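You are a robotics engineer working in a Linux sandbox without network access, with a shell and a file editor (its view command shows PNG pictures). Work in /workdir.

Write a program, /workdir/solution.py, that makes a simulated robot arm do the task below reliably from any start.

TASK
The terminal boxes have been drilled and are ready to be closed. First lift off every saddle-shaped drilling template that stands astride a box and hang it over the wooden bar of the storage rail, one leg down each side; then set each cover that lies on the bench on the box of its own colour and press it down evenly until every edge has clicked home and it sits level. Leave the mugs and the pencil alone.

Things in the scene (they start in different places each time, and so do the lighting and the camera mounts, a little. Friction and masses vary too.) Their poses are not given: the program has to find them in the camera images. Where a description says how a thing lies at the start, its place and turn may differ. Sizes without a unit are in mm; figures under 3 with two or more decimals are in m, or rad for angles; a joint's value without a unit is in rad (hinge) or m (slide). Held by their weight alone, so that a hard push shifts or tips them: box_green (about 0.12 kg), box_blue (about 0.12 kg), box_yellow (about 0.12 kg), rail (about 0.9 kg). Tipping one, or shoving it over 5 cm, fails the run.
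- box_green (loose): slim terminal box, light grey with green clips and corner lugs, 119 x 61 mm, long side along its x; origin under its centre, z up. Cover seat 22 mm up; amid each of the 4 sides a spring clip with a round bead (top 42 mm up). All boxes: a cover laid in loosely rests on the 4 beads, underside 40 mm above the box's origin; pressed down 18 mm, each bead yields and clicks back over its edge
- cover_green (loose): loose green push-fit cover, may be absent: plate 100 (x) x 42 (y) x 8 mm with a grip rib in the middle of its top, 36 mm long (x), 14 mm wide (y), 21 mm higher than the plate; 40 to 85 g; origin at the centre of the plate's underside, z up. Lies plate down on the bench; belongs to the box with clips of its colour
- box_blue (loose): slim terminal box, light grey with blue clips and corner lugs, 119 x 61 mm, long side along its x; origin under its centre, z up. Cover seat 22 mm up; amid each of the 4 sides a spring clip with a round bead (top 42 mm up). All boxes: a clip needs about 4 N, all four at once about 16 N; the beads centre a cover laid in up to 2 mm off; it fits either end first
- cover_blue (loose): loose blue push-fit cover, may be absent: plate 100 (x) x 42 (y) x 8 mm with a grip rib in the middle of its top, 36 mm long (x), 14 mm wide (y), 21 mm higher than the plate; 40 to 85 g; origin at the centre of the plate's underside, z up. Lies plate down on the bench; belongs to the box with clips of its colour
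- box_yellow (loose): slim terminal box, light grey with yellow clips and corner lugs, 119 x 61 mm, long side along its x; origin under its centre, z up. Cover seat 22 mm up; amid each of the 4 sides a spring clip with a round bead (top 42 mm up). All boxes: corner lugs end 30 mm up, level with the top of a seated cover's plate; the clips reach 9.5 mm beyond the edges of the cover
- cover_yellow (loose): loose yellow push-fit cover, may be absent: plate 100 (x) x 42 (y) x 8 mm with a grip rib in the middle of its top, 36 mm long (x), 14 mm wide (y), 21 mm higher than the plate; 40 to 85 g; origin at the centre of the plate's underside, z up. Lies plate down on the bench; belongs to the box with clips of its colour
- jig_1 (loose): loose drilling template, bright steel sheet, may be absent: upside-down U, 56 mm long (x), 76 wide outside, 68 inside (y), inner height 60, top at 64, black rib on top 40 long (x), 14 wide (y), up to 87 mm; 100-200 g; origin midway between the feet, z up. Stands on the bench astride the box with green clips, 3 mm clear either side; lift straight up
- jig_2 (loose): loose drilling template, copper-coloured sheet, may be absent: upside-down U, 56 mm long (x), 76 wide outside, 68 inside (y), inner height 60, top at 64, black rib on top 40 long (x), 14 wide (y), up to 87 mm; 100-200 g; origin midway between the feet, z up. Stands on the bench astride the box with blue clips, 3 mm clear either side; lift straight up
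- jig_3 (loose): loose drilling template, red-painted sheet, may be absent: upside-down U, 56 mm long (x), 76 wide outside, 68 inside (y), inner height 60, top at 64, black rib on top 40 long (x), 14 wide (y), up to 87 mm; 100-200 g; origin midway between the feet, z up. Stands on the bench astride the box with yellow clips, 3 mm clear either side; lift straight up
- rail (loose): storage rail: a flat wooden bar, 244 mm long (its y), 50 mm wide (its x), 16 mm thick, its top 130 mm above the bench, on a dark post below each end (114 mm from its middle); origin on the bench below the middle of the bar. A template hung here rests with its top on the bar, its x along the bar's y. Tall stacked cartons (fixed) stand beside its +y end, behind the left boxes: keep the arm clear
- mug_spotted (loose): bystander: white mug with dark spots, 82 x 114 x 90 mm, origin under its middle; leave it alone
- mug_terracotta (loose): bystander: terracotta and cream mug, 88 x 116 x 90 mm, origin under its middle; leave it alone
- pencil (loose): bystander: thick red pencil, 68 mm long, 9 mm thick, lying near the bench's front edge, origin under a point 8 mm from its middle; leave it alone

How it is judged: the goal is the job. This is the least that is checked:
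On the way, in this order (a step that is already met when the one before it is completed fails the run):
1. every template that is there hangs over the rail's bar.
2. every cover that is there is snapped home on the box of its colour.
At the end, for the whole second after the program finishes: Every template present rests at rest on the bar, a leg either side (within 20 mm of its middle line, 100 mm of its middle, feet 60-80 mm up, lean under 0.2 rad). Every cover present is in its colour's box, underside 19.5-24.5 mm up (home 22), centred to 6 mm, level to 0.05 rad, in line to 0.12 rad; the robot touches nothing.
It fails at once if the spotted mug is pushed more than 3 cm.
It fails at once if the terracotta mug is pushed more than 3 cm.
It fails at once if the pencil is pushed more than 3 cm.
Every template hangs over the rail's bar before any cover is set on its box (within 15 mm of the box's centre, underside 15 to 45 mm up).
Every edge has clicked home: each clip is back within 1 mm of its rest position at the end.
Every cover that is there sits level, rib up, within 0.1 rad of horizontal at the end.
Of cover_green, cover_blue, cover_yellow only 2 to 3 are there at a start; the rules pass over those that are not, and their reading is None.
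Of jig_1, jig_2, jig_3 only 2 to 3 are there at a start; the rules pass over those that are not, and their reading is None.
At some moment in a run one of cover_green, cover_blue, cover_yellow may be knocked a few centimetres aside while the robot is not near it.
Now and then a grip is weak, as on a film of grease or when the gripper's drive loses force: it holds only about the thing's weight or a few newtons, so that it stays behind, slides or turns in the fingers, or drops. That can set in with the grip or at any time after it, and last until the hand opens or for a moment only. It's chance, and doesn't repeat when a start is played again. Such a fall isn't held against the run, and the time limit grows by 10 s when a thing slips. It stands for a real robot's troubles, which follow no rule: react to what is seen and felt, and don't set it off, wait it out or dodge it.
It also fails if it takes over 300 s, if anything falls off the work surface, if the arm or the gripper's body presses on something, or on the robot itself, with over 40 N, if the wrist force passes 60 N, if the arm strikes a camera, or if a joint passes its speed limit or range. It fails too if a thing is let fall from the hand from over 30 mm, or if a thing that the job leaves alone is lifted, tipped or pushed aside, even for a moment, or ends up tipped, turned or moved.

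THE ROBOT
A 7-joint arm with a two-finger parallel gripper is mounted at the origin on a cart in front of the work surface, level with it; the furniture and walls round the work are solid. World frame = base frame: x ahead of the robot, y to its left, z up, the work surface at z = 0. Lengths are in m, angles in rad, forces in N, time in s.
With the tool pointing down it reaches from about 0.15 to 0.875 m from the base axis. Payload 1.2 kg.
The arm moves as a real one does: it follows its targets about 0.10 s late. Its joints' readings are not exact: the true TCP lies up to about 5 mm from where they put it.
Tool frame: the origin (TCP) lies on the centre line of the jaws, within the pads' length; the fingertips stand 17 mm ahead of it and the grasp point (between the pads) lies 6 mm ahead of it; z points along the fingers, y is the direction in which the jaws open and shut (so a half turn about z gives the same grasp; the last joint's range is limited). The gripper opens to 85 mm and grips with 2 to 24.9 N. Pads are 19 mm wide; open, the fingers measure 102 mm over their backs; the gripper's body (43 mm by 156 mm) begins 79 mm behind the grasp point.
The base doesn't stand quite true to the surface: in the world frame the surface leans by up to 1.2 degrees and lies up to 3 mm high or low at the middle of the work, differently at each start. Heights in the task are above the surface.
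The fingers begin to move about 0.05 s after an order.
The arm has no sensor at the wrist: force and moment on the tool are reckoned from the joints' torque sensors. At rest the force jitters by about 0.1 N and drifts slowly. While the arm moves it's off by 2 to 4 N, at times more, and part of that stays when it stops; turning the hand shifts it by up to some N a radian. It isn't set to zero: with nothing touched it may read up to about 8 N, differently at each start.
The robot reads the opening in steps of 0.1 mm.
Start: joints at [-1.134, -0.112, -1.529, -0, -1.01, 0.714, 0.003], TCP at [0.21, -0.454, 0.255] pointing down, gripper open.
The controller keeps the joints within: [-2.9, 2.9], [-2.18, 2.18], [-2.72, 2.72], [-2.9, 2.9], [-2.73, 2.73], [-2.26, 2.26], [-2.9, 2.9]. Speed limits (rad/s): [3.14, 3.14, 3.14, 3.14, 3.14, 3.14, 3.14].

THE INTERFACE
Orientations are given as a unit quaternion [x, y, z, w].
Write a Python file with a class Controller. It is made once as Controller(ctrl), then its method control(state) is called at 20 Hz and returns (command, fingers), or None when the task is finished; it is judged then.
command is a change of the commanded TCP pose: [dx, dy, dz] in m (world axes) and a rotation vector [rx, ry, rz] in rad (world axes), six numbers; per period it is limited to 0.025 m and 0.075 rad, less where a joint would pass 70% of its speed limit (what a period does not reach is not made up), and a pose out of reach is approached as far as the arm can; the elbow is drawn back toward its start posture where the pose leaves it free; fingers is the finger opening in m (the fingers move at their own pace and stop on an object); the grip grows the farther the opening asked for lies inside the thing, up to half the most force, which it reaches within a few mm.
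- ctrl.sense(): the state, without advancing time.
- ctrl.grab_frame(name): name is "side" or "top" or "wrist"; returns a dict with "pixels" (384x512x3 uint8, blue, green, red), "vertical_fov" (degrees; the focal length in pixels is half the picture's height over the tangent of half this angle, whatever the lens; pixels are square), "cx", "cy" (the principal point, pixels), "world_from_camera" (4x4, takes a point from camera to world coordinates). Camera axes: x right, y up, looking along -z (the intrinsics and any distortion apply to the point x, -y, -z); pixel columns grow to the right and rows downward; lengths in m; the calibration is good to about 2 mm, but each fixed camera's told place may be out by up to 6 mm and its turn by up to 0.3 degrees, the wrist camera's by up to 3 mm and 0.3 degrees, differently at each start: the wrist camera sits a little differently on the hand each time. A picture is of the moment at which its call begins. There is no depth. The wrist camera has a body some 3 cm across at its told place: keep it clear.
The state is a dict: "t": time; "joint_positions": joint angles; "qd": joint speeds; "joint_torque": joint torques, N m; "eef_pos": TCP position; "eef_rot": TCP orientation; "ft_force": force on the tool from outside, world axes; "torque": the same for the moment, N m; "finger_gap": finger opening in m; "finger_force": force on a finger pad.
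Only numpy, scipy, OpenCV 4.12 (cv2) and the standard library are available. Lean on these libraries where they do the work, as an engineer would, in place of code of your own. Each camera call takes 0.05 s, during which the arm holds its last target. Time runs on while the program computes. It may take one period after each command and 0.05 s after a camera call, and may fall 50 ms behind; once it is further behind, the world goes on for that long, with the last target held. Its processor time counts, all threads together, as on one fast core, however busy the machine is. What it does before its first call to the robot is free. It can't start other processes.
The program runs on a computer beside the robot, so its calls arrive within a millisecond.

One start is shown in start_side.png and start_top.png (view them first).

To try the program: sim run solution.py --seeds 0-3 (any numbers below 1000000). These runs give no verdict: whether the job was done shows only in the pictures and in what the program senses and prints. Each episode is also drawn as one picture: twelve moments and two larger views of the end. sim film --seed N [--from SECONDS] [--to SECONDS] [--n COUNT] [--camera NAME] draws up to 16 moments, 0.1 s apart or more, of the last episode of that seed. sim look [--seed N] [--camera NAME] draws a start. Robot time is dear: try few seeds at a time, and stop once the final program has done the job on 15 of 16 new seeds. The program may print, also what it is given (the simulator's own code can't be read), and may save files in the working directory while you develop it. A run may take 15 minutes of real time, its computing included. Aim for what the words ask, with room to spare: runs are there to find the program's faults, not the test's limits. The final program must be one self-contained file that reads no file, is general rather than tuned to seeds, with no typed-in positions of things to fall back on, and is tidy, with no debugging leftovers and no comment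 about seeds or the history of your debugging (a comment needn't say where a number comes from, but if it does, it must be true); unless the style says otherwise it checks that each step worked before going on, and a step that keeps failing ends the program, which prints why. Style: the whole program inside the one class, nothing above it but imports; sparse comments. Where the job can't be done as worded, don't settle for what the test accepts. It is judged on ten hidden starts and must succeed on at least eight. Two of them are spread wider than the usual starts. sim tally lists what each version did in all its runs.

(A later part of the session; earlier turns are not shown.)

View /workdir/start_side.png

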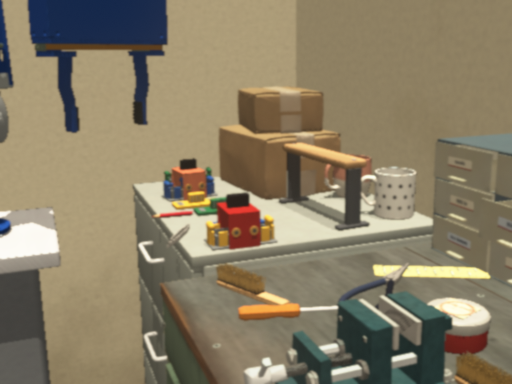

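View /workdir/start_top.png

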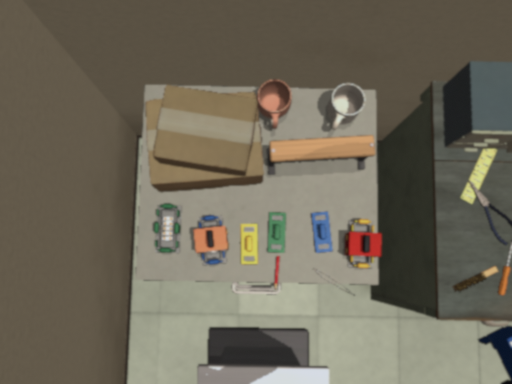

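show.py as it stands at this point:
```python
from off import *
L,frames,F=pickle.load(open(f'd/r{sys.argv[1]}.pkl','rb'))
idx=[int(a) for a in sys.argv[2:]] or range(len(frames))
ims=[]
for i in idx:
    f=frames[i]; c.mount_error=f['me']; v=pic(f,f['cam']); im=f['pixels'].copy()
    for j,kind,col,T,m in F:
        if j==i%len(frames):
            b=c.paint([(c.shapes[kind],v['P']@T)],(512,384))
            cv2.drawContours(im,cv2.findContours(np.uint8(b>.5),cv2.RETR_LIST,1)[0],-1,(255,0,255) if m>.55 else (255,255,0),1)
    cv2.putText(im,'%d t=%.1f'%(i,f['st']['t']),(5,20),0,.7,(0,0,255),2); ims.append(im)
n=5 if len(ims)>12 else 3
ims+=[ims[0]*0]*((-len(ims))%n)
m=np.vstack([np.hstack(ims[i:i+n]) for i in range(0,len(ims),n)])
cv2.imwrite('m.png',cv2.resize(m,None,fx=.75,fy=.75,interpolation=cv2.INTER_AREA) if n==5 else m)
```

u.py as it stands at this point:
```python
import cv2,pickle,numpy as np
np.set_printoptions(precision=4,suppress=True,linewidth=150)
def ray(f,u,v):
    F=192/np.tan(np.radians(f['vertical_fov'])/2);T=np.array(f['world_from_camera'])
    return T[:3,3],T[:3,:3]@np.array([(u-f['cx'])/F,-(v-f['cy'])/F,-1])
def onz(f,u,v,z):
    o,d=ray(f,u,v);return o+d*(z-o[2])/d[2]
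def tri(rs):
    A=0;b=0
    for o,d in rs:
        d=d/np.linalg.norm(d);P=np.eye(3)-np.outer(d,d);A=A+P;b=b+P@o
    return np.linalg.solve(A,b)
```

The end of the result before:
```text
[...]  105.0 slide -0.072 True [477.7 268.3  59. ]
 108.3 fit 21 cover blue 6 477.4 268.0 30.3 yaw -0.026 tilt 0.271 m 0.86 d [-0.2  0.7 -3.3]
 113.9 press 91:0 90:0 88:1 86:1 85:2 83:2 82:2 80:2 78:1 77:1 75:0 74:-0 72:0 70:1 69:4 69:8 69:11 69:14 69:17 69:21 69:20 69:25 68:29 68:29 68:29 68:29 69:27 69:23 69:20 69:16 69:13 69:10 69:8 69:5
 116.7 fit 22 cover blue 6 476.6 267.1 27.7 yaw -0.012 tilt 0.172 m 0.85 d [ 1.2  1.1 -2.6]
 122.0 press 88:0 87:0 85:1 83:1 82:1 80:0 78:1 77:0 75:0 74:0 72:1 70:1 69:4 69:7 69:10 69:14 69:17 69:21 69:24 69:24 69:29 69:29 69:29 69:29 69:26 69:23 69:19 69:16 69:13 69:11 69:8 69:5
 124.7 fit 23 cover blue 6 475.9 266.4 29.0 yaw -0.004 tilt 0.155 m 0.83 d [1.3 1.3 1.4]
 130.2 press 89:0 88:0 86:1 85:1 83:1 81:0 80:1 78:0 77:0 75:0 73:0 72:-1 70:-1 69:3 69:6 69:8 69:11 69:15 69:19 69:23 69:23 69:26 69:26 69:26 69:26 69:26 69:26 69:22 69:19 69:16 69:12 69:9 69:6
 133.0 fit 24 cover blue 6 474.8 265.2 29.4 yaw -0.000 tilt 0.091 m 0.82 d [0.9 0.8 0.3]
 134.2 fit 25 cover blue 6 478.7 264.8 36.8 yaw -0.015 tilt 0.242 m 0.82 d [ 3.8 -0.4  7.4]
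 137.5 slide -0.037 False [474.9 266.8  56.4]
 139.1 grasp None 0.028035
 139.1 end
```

```bash
cd /workdir; python3 show.py 0_1104 1 2 3 4 5 7 8 11 13 15 16 18
```

View /workdir/m.png

View /workdir/pics/film_3_1.png

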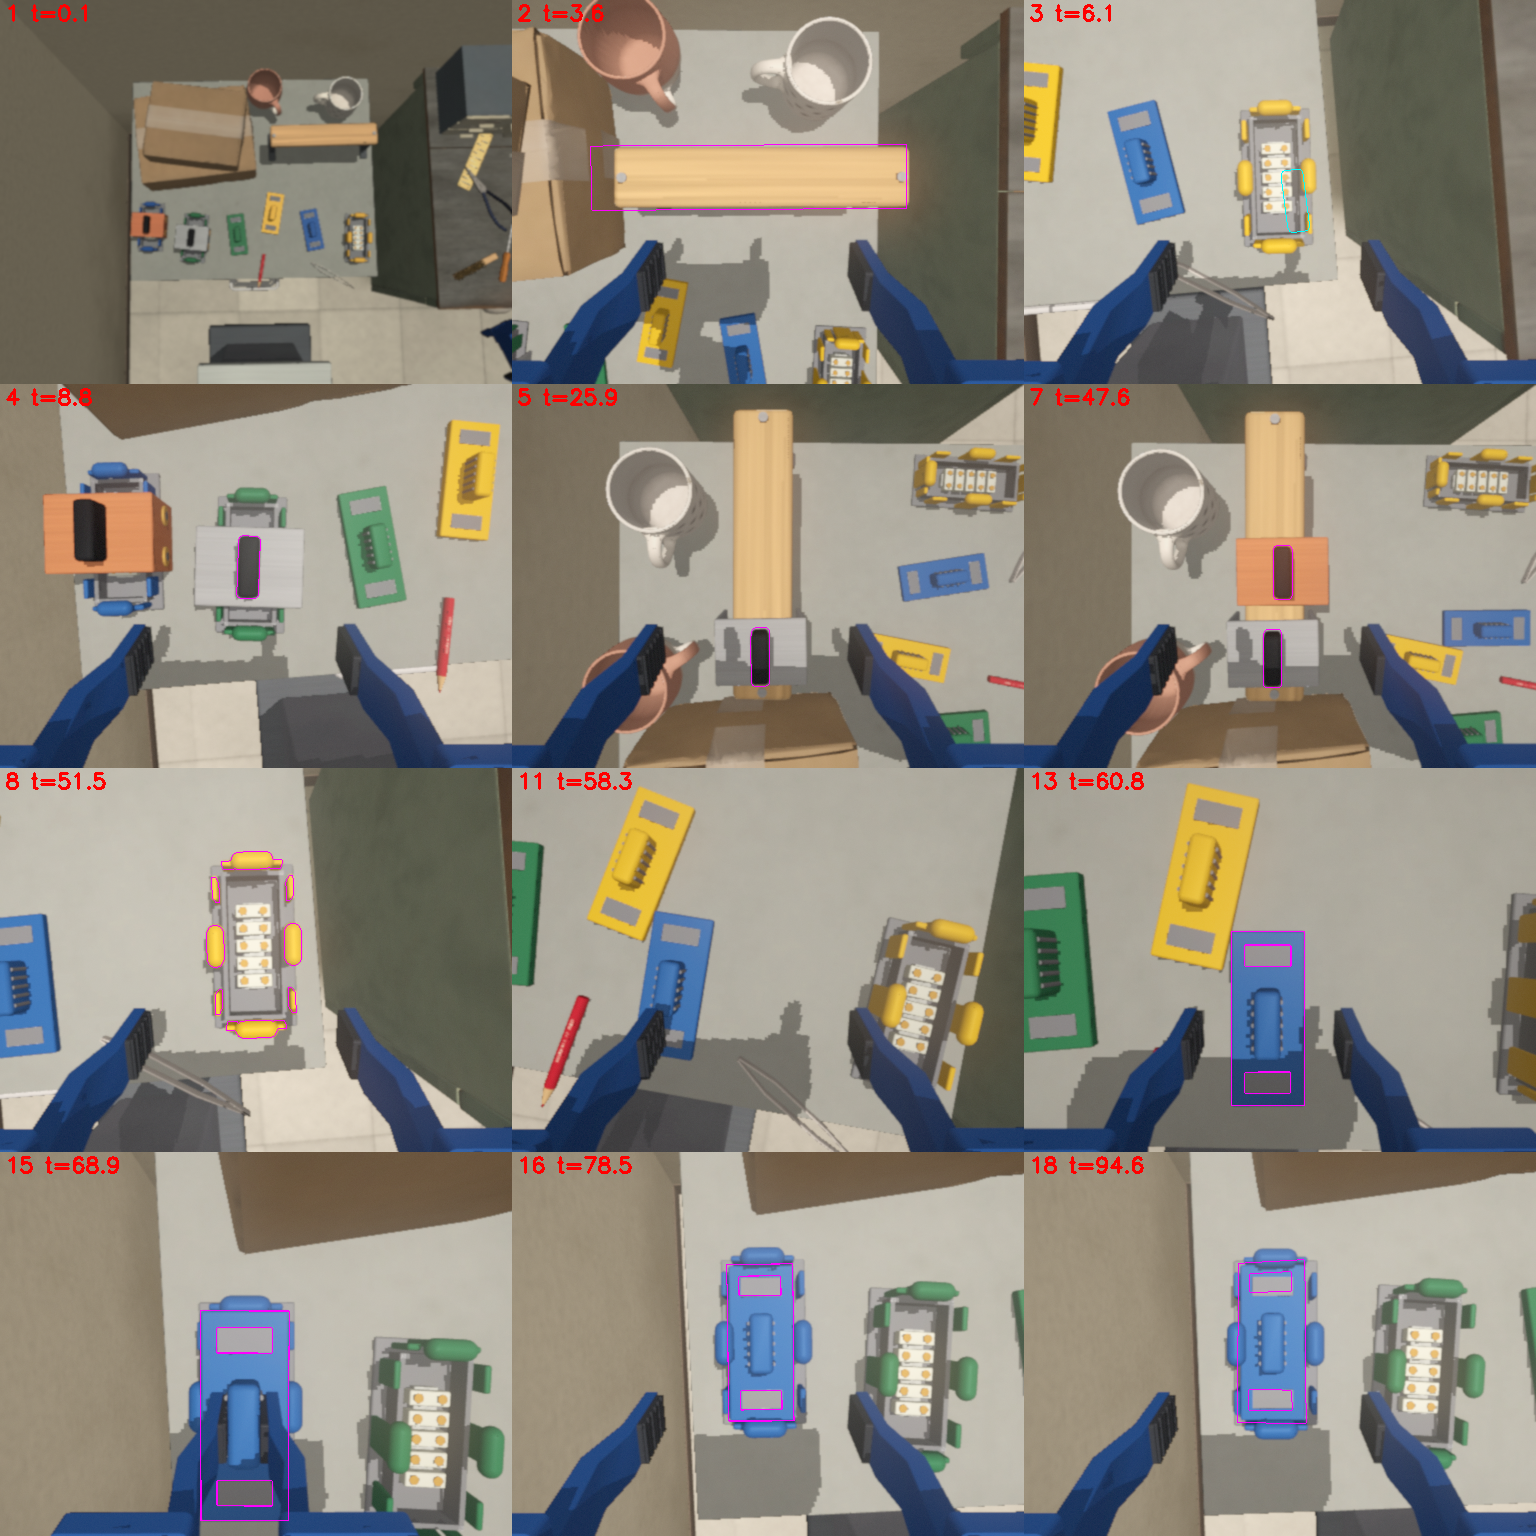

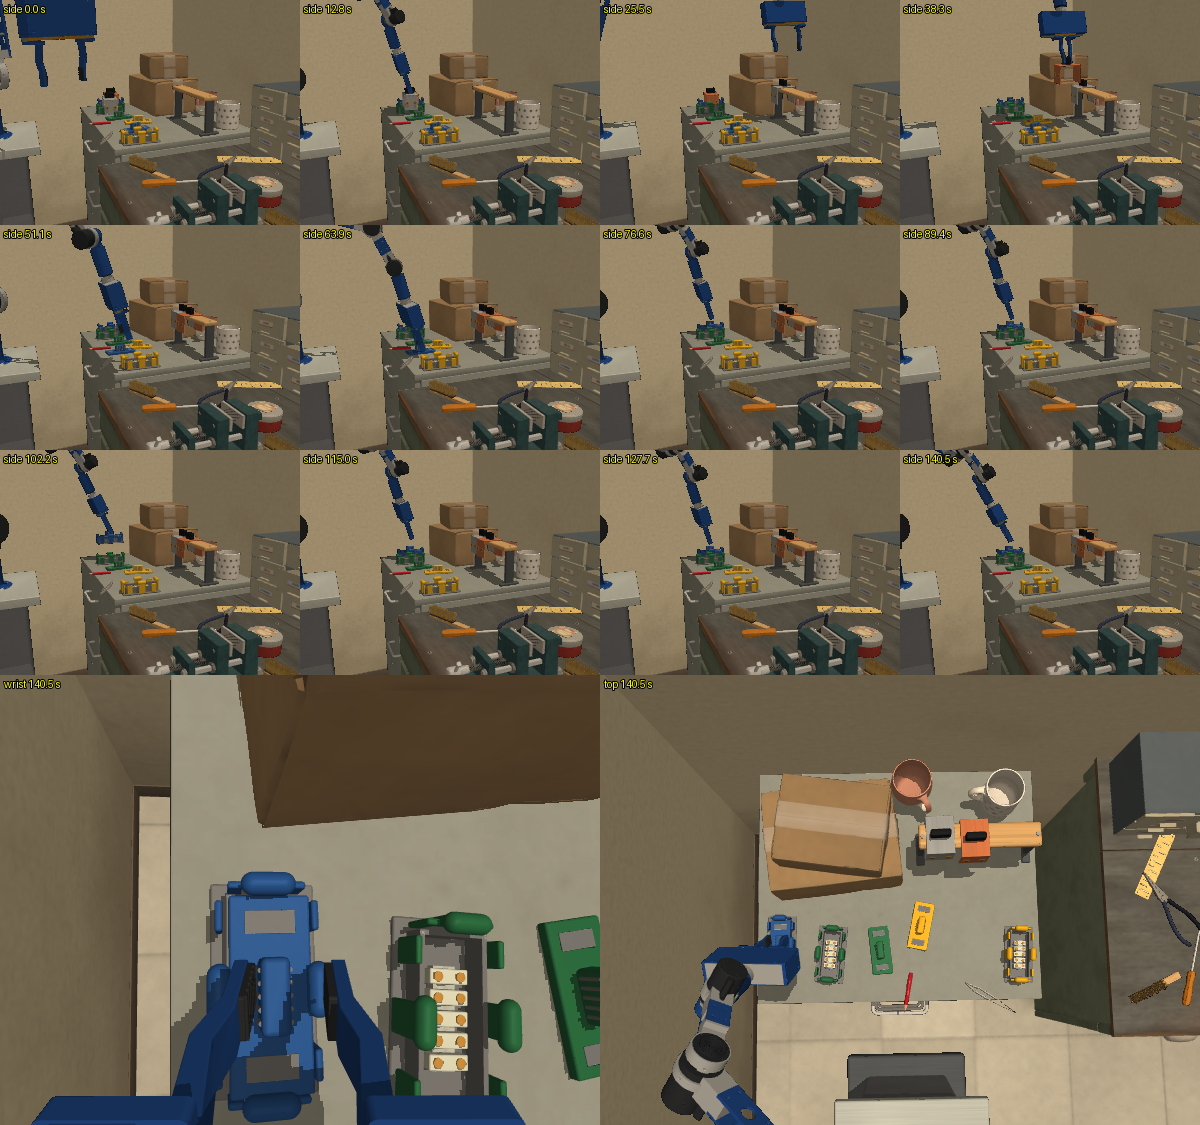

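```bash
cd /workdir; cat > lg.py <<'E'
from u import *
import sys
from scipy.spatial.transform import Rotation as R
L,frames,F=pickle.load(open(f'd/r{sys.argv[1]}.pkl','rb'))
np.set_printoptions(precision=1,floatmode='fixed')
a=list(map(float,sys.argv[2:]))
for t0,t1,k in zip(a[::3],a[1::3],a[2::3]):
  for l in [l for l in L if t0<=l['t']<=t1][::int(k)]:
    print('%.2f'%l['t'],l['eef_pos']*1e3,(l['eef_pos']-l['cmd'])*1e3,l['ft_force'],'%.1f %.1f'%(l['finger_gap']*1e3,l['finger_force']),np.degrees(R.from_quat(l['eef_rot']).as_matrix()[:2,2]),l['joint_positions'][3:])
  print()
E
python3 lg.py 0_1104 32.4 35.6 2 43.2 46.2 2 70.5 76.6 3
```

```text
32.42 [480.7 271.6  89.3] [ 1.1 -1.2  5.1] [-0.2  4.0  1.8] 34.0 0.0 [14.7 -1.0] [-0.2 -0.8  0.4  0.8]
32.52 [480.8 271.7  86.3] [ 1.0 -1.1  5.2] [-0.7  3.9  2.2] 34.0 0.0 [14.7 -1.0] [-0.2 -0.8  0.4  0.8]
32.62 [480.8 271.7  83.3] [ 0.9 -1.0  5.1] [-1.0  3.3  2.2] 34.0 0.0 [14.7 -1.0] [-0.2 -0.8  0.4  0.8]
32.72 [481.4 271.9  82.2] [ 1.5 -0.8  2.3] [-2.6  2.5  8.3] 34.0 3.1 [14.8 -1.0] [-0.2 -0.8  0.3  0.8]
32.82 [481.6 272.0  82.3] [ 1.8 -0.7  1.7] [-2.0  2.6  6.5] 34.0 2.4 [14.8 -0.9] [-0.2 -0.8  0.3  0.8]
32.92 [481.8 271.9  82.3] [ 2.0 -0.8  1.7] [-0.8  2.5  5.6] 26.0 1.9 [14.8 -0.9] [-0.2 -0.8  0.3  0.8]
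33.02 [481.9 271.1  82.3] [ 2.0 -1.5  1.7] [-1.1  1.5  6.9] 14.0 12.7 [14.8 -1.0] [-0.2 -0.8  0.3  0.8]
33.12 [481.9 271.1  82.3] [ 2.0 -1.5  1.7] [-0.9  2.7  6.3] 14.0 15.5 [14.8 -1.0] [-0.2 -0.8  0.3  0.8]
33.22 [481.8 271.1  82.3] [ 2.0 -1.5  1.1] [-0.8  2.8  6.6] 14.0 15.5 [14.8 -1.0] [-0.2 -0.8  0.3  0.8]
33.32 [481.8 271.1  82.3] [ 1.9 -1.5 -0.3] [-0.2  3.2  4.5] 14.0 15.5 [14.8 -0.9] [-0.2 -0.8  0.3  0.8]
33.42 [480.1 270.4  82.4] [ 0.1 -2.3 -2.4] [0.0 2.8 1.4] 14.0 15.4 [14.6 -1.1] [-0.2 -0.8  0.4  0.8]
33.52 [476.8 269.2  83.0] [-3.8 -3.8 -4.8] [-1.2  3.2 -0.7] 14.0 15.4 [14.1 -1.4] [-0.2 -0.8  0.4  0.8]
33.62 [477.9 270.1  86.1] [-3.2 -3.5 -5.4] [-1.4  3.2 -1.3] 14.0 15.4 [14.2 -1.3] [-0.2 -0.8  0.4  0.8]
33.72 [480.0 271.7  91.6] [-1.7 -2.1 -3.9] [ 0.1  3.1 -1.6] 14.0 15.4 [14.4 -1.2] [-0.2 -0.8  0.4  0.8]
33.82 [481.3 272.6  96.8] [-0.9 -0.9 -2.8] [-0.3  3.5 -1.9] 14.0 15.4 [14.5 -1.1] [-0.2 -0.8  0.4  0.8]
33.92 [482.1 272.7 101.5] [-0.1 -0.3 -2.0] [-0.5  3.3 -1.9] 14.0 15.4 [14.6 -1.0] [-0.2 -0.8  0.4  0.8]
34.02 [482.6 272.2 105.9] [ 0.4 -0.4 -1.7] [ 1.3  2.4 -2.0] 14.0 15.4 [14.7 -1.0] [-0.2 -0.8  0.4  0.8]
34.12 [482.7 271.6 110.0] [ 0.8 -0.7 -1.6] [ 1.4  2.9 -1.6] 14.0 15.4 [14.7 -1.0] [-0.2 -0.8  0.4  0.7]
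34.22 [482.7 271.2 114.1] [ 1.0 -1.0 -1.5] [ 1.1  3.2 -1.2] 14.0 15.4 [14.7 -1.0] [-0.2 -0.8  0.4  0.7]
34.32 [482.6 271.0 118.2] [ 1.2 -1.2 -1.2] [ 0.6  2.0 -0.9] 14.0 15.4 [14.7 -1.0] [-0.2 -0.8  0.4  0.7]
34.42 [482.5 271.0 121.9] [ 1.3 -1.3 -0.2] [ 0.0  2.9 -0.6] 14.0 15.4 [14.7 -1.0] [-0.2 -0.8  0.4  0.7]
34.52 [482.4 270.8 124.6] [ 1.4 -1.5  0.5] [ 0.6  2.0 -0.6] 14.0 15.4 [14.7 -1.0] [-0.2 -0.8  0.4  0.7]
34.62 [482.3 270.7 126.5] [ 1.4 -1.7  1.0] [0.4 2.5 0.1] 14.0 15.4 [14.7 -1.0] [-0.2 -0.8  0.4  0.7]
34.72 [482.2 270.6 127.9] [ 1.5 -1.9  1.3] [ 0.3  2.4 -0.6] 14.0 15.4 [14.7 -1.0] [-0.2 -0.8  0.4  0.7]
34.82 [482.1 270.6 128.9] [ 1.5 -2.1  1.5] [ 0.8  2.2 -0.7] 14.0 15.4 [14.7 -1.0] [-0.2 -0.8  0.4  0.7]
34.92 [482.0 270.9 129.7] [ 1.4 -1.9  1.7] [ 1.0  2.4 -0.8] 14.0 15.4 [14.7 -1.0] [-0.2 -0.8  0.4  0.7]
35.02 [481.7 271.1 130.4] [ 1.1 -1.7 -0.7] [ 0.8  2.1 -0.5] 14.0 15.4 [14.7 -1.0] [-0.2 -0.8  0.4  0.7]
35.12 [481.2 271.0 133.8] [ 0.6 -1.8 -5.1] [ 0.8  3.4 -0.7] 14.0 15.4 [14.6 -1.1] [-0.2 -0.8  0.4  0.7]
35.22 [481.6 271.4 141.6] [ 1.0 -1.4 -5.1] [0.8 3.5 0.2] 14.0 15.4 [14.7 -1.0] [-0.2 -0.8  0.4  0.7]
35.32 [482.2 272.0 149.5] [ 1.6 -0.9 -0.4] [ 1.1  2.9 -0.0] 14.0 15.4 [14.8 -0.9] [-0.2 -0.9  0.4  0.7]
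35.42 [482.2 271.9 152.8] [1.4 1.3 2.9] [-0.1  2.5 -1.0] 14.0 15.4 [14.8 -0.9] [-0.2 -0.9  0.4  0.7]
35.52 [481.6 270.1 153.2] [0.0 5.8 3.2] [ 0.0  3.1 -1.3] 14.0 15.4 [14.7 -1.0] [-0.2 -0.9  0.4  0.7]

43.22 [ 679.8 -129.5  161.4] [ 1.1 -1.0  4.6] [-3.6 -0.4 -0.9] 14.0 15.4 [  0.3 -14.8] [-0.3 -0.8  0.7  1.5]
43.32 [ 679.8 -129.6  158.9] [ 1.1 -1.0  4.6] [-3.2 -0.7 -0.7] 14.0 15.4 [  0.3 -14.8] [-0.3 -0.8  0.7  1.5]
43.42 [ 679.8 -129.6  156.4] [ 1.1 -1.0  4.6] [-2.3 -0.7 -0.8] 14.0 15.4 [  0.3 -14.8] [-0.3 -0.8  0.7  1.5]
43.52 [ 679.8 -129.7  153.9] [ 1.1 -1.1  4.6] [-1.4 -0.9 -1.0] 14.0 15.4 [  0.3 -14.8] [-0.3 -0.8  0.7  1.5]
43.62 [ 679.8 -129.7  151.5] [ 1.1 -1.2  4.7] [-1.5 -0.7 -1.6] 14.0 15.4 [  0.3 -14.8] [-0.3 -0.8  0.7  1.5]
43.72 [ 679.8 -129.7  150.1] [ 1.1 -1.2  5.8] [-1.9 -1.4  1.3] 14.0 15.2 [  0.3 -14.9] [-0.3 -0.8  0.7  1.5]
43.82 [ 679.9 -129.5  149.7] [ 1.3 -1.0  2.7] [-2.1 -1.5  5.4] 14.0 14.3 [  0.3 -15.0] [-0.3 -0.8  0.7  1.5]
43.92 [ 681.6 -129.6  149.5] [ 2.9 -1.1  2.5] [-1.2 -1.6  3.2] 16.8 1.6 [  0.6 -14.9] [-0.3 -0.8  0.7  1.5]
44.02 [ 683.0 -129.4  149.8] [ 4.3 -0.9  2.8] [-1.0 -2.1  3.0] 28.0 1.0 [  0.9 -14.9] [-0.3 -0.8  0.7  1.5]
44.12 [ 682.5 -129.0  149.7] [ 3.8 -0.5  2.7] [-0.3 -2.3  4.0] 33.3 1.5 [  0.8 -14.9] [-0.3 -0.8  0.7  1.5]
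44.22 [ 681.6 -128.9  149.7] [ 2.9 -0.4  2.7] [ 0.0 -2.0  4.2] 33.9 1.8 [  0.6 -14.9] [-0.3 -0.8  0.7  1.5]
44.32 [ 681.1 -128.9  149.6] [ 2.4 -0.4  2.4] [ 0.5 -1.9  4.0] 34.0 2.0 [  0.5 -14.9] [-0.3 -0.8  0.7  1.5]
44.42 [ 680.5 -128.8  149.6] [ 1.7 -0.3  1.4] [ 0.0 -1.6  4.4] 34.0 2.1 [  0.4 -14.9] [-0.3 -0.8  0.7  1.5]
44.52 [ 679.2 -128.6  149.6] [ 0.0 -0.1 -0.4] [ 0.2 -1.8  1.7] 34.0 1.1 [  0.2 -14.8] [-0.3 -0.8  0.7  1.5]
44.62 [ 677.5 -128.4  149.9] [-2.2  0.2 -2.7] [-0.4 -1.6 -1.5] 34.0 0.0 [ -0.2 -14.8] [-0.3 -0.8  0.7  1.5]
44.72 [ 677.2 -128.7  151.9] [-3.1  0.1 -4.1] [-1.3 -1.6 -1.8] 34.0 0.0 [ -0.4 -14.8] [-0.3 -0.8  0.7  1.5]
44.82 [ 679.3 -129.4  156.3] [-1.6 -0.6 -3.9] [-1.1 -1.6 -1.7] 34.0 0.0 [ -0.2 -14.8] [-0.3 -0.8  0.7  1.5]
44.92 [ 679.9 -129.9  160.6] [-1.6 -1.4 -4.6] [-2.0 -2.7 -0.9] 34.0 0.2 [ -0.2 -14.8] [-0.3 -0.8  0.7  1.5]
45.02 [ 681.2 -130.8  165.4] [-0.6 -2.6 -4.0] [-1.6 -2.4 -0.1] 34.0 0.1 [ -0.1 -14.8] [-0.3 -0.8  0.7  1.5]
45.12 [ 681.7 -131.6  169.2] [-0.1 -4.0 -3.5] [-2.2 -2.3 -1.2] 34.0 0.1 [ -0.1 -14.8] [-0.3 -0.8  0.7  1.5]
45.22 [ 682.0 -132.5  172.8] [ 0.3 -5.5 -2.4] [-2.2 -1.9  0.1] 34.0 0.0 [ -0.0 -14.8] [-0.3 -0.8  0.7  1.5]
45.32 [ 682.2 -131.4  176.1] [ 0.7 -5.0 -0.6] [-0.9 -1.9  0.2] 34.0 0.0 [  0.1 -14.8] [-0.3 -0.8  0.7  1.5]
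45.42 [ 682.2 -129.3  178.4] [ 1.1 -3.5  0.7] [-0.1 -1.8  0.6] 34.0 0.0 [  0.2 -14.8] [-0.3 -0.8  0.8  1.5]
45.52 [ 682.1 -127.6  179.6] [ 1.1 -1.8  0.8] [-0.5 -1.8 -0.3] 34.0 0.0 [  0.2 -14.8] [-0.3 -0.8  0.8  1.5]
45.62 [ 681.9 -126.1  181.6] [ 0.8 -0.3 -4.3] [-1.0 -2.1 -0.5] 42.0 0.0 [  0.2 -14.8] [-0.3 -0.8  0.8  1.5]
45.72 [ 682.0 -125.2  188.5] [ 0.9  0.7 -8.2] [-1.2 -3.4 -0.7] 54.4 0.0 [  0.2 -14.8] [-0.3 -0.8  0.8  1.5]
45.82 [ 682.7 -124.5  199.7] [ 1.6  1.3 -6.6] [-0.9 -2.6  0.4] 67.3 0.0 [  0.3 -14.8] [-0.3 -0.8  0.8  1.5]
45.92 [ 683.2 -124.3  209.4] [ 2.2  1.5 -0.6] [-3.0 -1.2  1.1] 80.1 0.0 [  0.5 -14.9] [-0.3 -0.8  0.8  1.5]
46.02 [ 683.0 -124.2  213.4] [ 2.1 -0.0  0.2] [-3.3 -1.1  0.2] 84.1 0.0 [  0.4 -14.9] [-0.3 -0.8  0.8  1.5]
46.12 [ 681.5 -124.3  216.1] [ 1.0 -4.8 -5.9] [-2.9 -0.5 -0.7] 84.5 0.0 [  0.1 -14.8] [-0.3 -0.8  0.8  1.5]

70.52 [477.6 271.3  70.2] [ 0.7 -1.9  1.5] [0.1 1.5 0.8] 14.0 15.2 [14.9 -0.8] [-0.2 -0.8  0.3  0.8]
70.67 [478.0 271.7  70.8] [ 1.0 -1.5  2.1] [-0.0  1.9  0.4] 14.0 15.2 [14.9 -0.8] [-0.2 -0.8  0.3  0.8]
70.82 [478.1 271.8  70.9] [ 1.1 -1.3  2.3] [0.2 1.8 0.2] 14.0 15.2 [14.9 -0.8] [-0.2 -0.8  0.3  0.8]
70.97 [477.9 271.9  70.7] [ 1.3 -0.8  2.9] [0.2 1.9 0.1] 14.0 15.2 [14.9 -0.8] [-0.2 -0.8  0.3  0.8]
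71.12 [477.8 272.0  70.6] [ 1.3 -0.7  2.8] [0.3 2.0 0.3] 14.0 15.2 [14.9 -0.7] [-0.2 -0.8  0.3  0.8]
71.27 [477.8 272.0  70.6] [ 1.3 -0.6  2.8] [0.3 1.9 0.1] 14.0 15.2 [14.9 -0.7] [-0.2 -0.8  0.3  0.8]
71.42 [477.7 272.0  70.5] [ 1.3 -0.2  3.1] [ 0.4  1.8 -0.0] 14.0 15.2 [14.9 -0.7] [-0.2 -0.8  0.3  0.8]
71.57 [477.7 271.8  70.5] [ 1.4 -0.1  3.3] [ 0.7  2.0 -0.1] 14.0 15.2 [14.9 -0.8] [-0.2 -0.8  0.3  0.8]
71.72 [477.9 271.5  70.5] [ 1.5 -0.3  3.3] [1.0 2.1 0.0] 14.0 15.2 [14.9 -0.8] [-0.2 -0.8  0.3  0.8]
71.87 [477.9 271.4  70.5] [ 1.6 -0.4  3.4] [0.9 2.2 0.0] 14.0 15.2 [14.9 -0.8] [-0.2 -0.8  0.3  0.8]
72.02 [477.9 271.3  70.3] [ 1.7 -0.4  3.5] [1.1 2.4 0.0] 14.0 15.2 [14.9 -0.8] [-0.2 -0.8  0.3  0.8]
72.17 [477.6 270.8  69.0] [ 1.5 -0.8  4.6] [1.3 2.2 1.7] 14.0 15.2 [14.8 -0.8] [-0.2 -0.8  0.3  0.8]
72.32 [477.9 271.2  66.7] [ 1.8 -0.4  4.7] [0.0 2.7 2.9] 14.0 15.1 [14.9 -0.8] [-0.2 -0.8  0.3  0.8]
72.47 [478.4 271.5  66.2] [ 2.2 -0.2  6.6] [-2.7  2.6  9.9] 14.0 15.1 [15.0 -0.7] [-0.2 -0.8  0.3  0.8]
72.62 [479.1 271.7  65.7] [ 3.0 -0.0  8.5] [-3.8  1.7 13.7] 14.0 15.0 [15.1 -0.7] [-0.2 -0.8  0.3  0.8]
72.77 [479.9 272.1  64.4] [3.7 0.4 9.6] [-3.4  2.0 13.7] 14.0 15.0 [15.2 -0.6] [-0.2 -0.8  0.3  0.8]
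72.92 [478.6 271.4  58.8] [ 2.5 -0.3  6.4] [0.0 3.1 5.1] 14.0 15.1 [15.0 -0.7] [-0.2 -0.8  0.3  0.8]
73.07 [478.1 271.2  54.7] [ 2.0 -0.5  4.7] [0.5 2.4 5.6] 14.0 15.1 [14.9 -0.8] [-0.2 -0.8  0.3  0.8]
73.22 [475.0 268.5  49.1] [-1.2 -3.1  1.5] [-1.0  1.7  0.9] 14.0 14.2 [14.4 -1.1] [-0.2 -0.8  0.3  0.8]
73.37 [476.5 269.6  48.5] [ 0.4 -2.0  3.3] [-1.4  1.8  3.4] 14.0 14.2 [14.7 -1.0] [-0.2 -0.8  0.3  0.8]
73.52 [477.8 270.4  48.3] [ 1.7 -1.3  5.5] [-2.5  1.2  8.2] 14.0 14.5 [14.8 -0.9] [-0.2 -0.8  0.3  0.8]
73.67 [478.8 270.8  48.3] [ 2.6 -0.8  7.9] [-4.1  1.3 13.3] 14.0 14.7 [15.0 -0.8] [-0.2 -0.8  0.3  0.8]
73.82 [479.8 271.3  48.2] [ 3.7 -0.3 10.2] [-5.2  0.0 17.3] 14.0 15.1 [15.1 -0.8] [-0.2 -0.8  0.3  0.8]
73.97 [481.1 271.9  48.1] [ 5.0  0.3 12.5] [-6.0  0.0 22.2] 14.0 15.8 [15.3 -0.7] [-0.2 -0.8  0.3  0.8]
74.12 [482.3 272.5  48.0] [ 6.2  0.9 14.8] [-7.4 -0.5 25.9] 14.0 16.8 [15.5 -0.6] [-0.2 -0.8  0.3  0.8]
74.27 [483.6 273.1  47.9] [ 7.5  1.4 15.5] [-8.4 -1.1 29.3] 14.0 18.0 [15.6 -0.6] [-0.2 -0.8  0.3  0.8]
74.42 [483.7 273.1  47.9] [ 7.6  1.4 14.7] [-8.3 -0.9 28.9] 14.0 18.1 [15.7 -0.6] [-0.2 -0.8  0.3  0.8]
74.57 [483.7 273.1  47.9] [ 7.6  1.4 12.3] [-7.8 -0.8 27.3] 14.0 18.1 [15.7 -0.5] [-0.2 -0.8  0.3  0.8]
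74.72 [483.7 273.1  48.0] [ 7.6  1.5 10.0] [-4.7  0.2 21.4] 14.0 18.0 [15.7 -0.5] [-0.2 -0.8  0.3  0.8]
74.87 [483.7 273.1  48.0] [7.6 1.4 7.6] [-1.4  1.3 15.4] 14.0 17.8 [15.7 -0.5] [-0.2 -0.8  0.3  0.8]
75.02 [483.7 273.1  48.1] [7.6 1.4 5.2] [ 0.4  2.3 11.0] 14.0 17.7 [15.7 -0.4] [-0.2 -0.8  0.3  0.8]
75.17 [483.5 273.0  48.2] [7.4 1.4 3.0] [2.6 3.5 5.7] 14.0 17.5 [15.7 -0.3] [-0.2 -0.8  0.3  0.8]
75.32 [482.1 273.7  48.3] [6.0 2.1 3.1] [2.6 3.4 5.5] 17.3 2.9 [15.5 -0.4] [-0.2 -0.8  0.3  0.8]
75.47 [480.9 273.0  48.3] [4.8 1.3 3.1] [3.1 4.1 5.9] 18.0 2.3 [15.3 -0.5] [-0.2 -0.8  0.3  0.8]
75.62 [479.5 272.1  48.4] [3.3 0.4 2.5] [4.0 4.9 6.3] 18.0 2.2 [15.1 -0.6] [-0.2 -0.8  0.3  0.8]
75.77 [477.9 270.9  48.4] [ 1.0 -1.3  0.1] [4.1 5.3 6.1] 18.0 2.3 [14.9 -0.8] [-0.2 -0.8  0.3  0.8]
75.92 [474.1 267.8  48.5] [-3.8 -5.3 -3.9] [3.3 3.5 3.7] 18.0 0.9 [14.2 -1.3] [-0.2 -0.8  0.3  0.8]
76.07 [473.5 267.5  51.6] [-5.2 -6.5 -6.9] [ 1.2  3.4 -0.5] 18.0 0.0 [13.9 -1.5] [-0.2 -0.8  0.3  0.8]
76.22 [477.6 270.5  60.8] [-2.1 -4.4 -5.2] [ 0.1  2.8 -1.2] 18.0 0.1 [14.4 -1.2] [-0.2 -0.8  0.3  0.8]
76.37 [480.1 272.2  69.2] [-0.3 -3.4 -2.0] [ 0.7  1.4 -1.6] 18.0 0.0 [14.6 -1.1] [-0.2 -0.8  0.3  0.8]
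76.52 [481.4 274.4  74.7] [ 1.1 -1.1  0.9] [ 2.1  2.3 -0.5] 18.0 0.0 [14.8 -0.9] [-0.2 -0.8  0.3  0.8]
```

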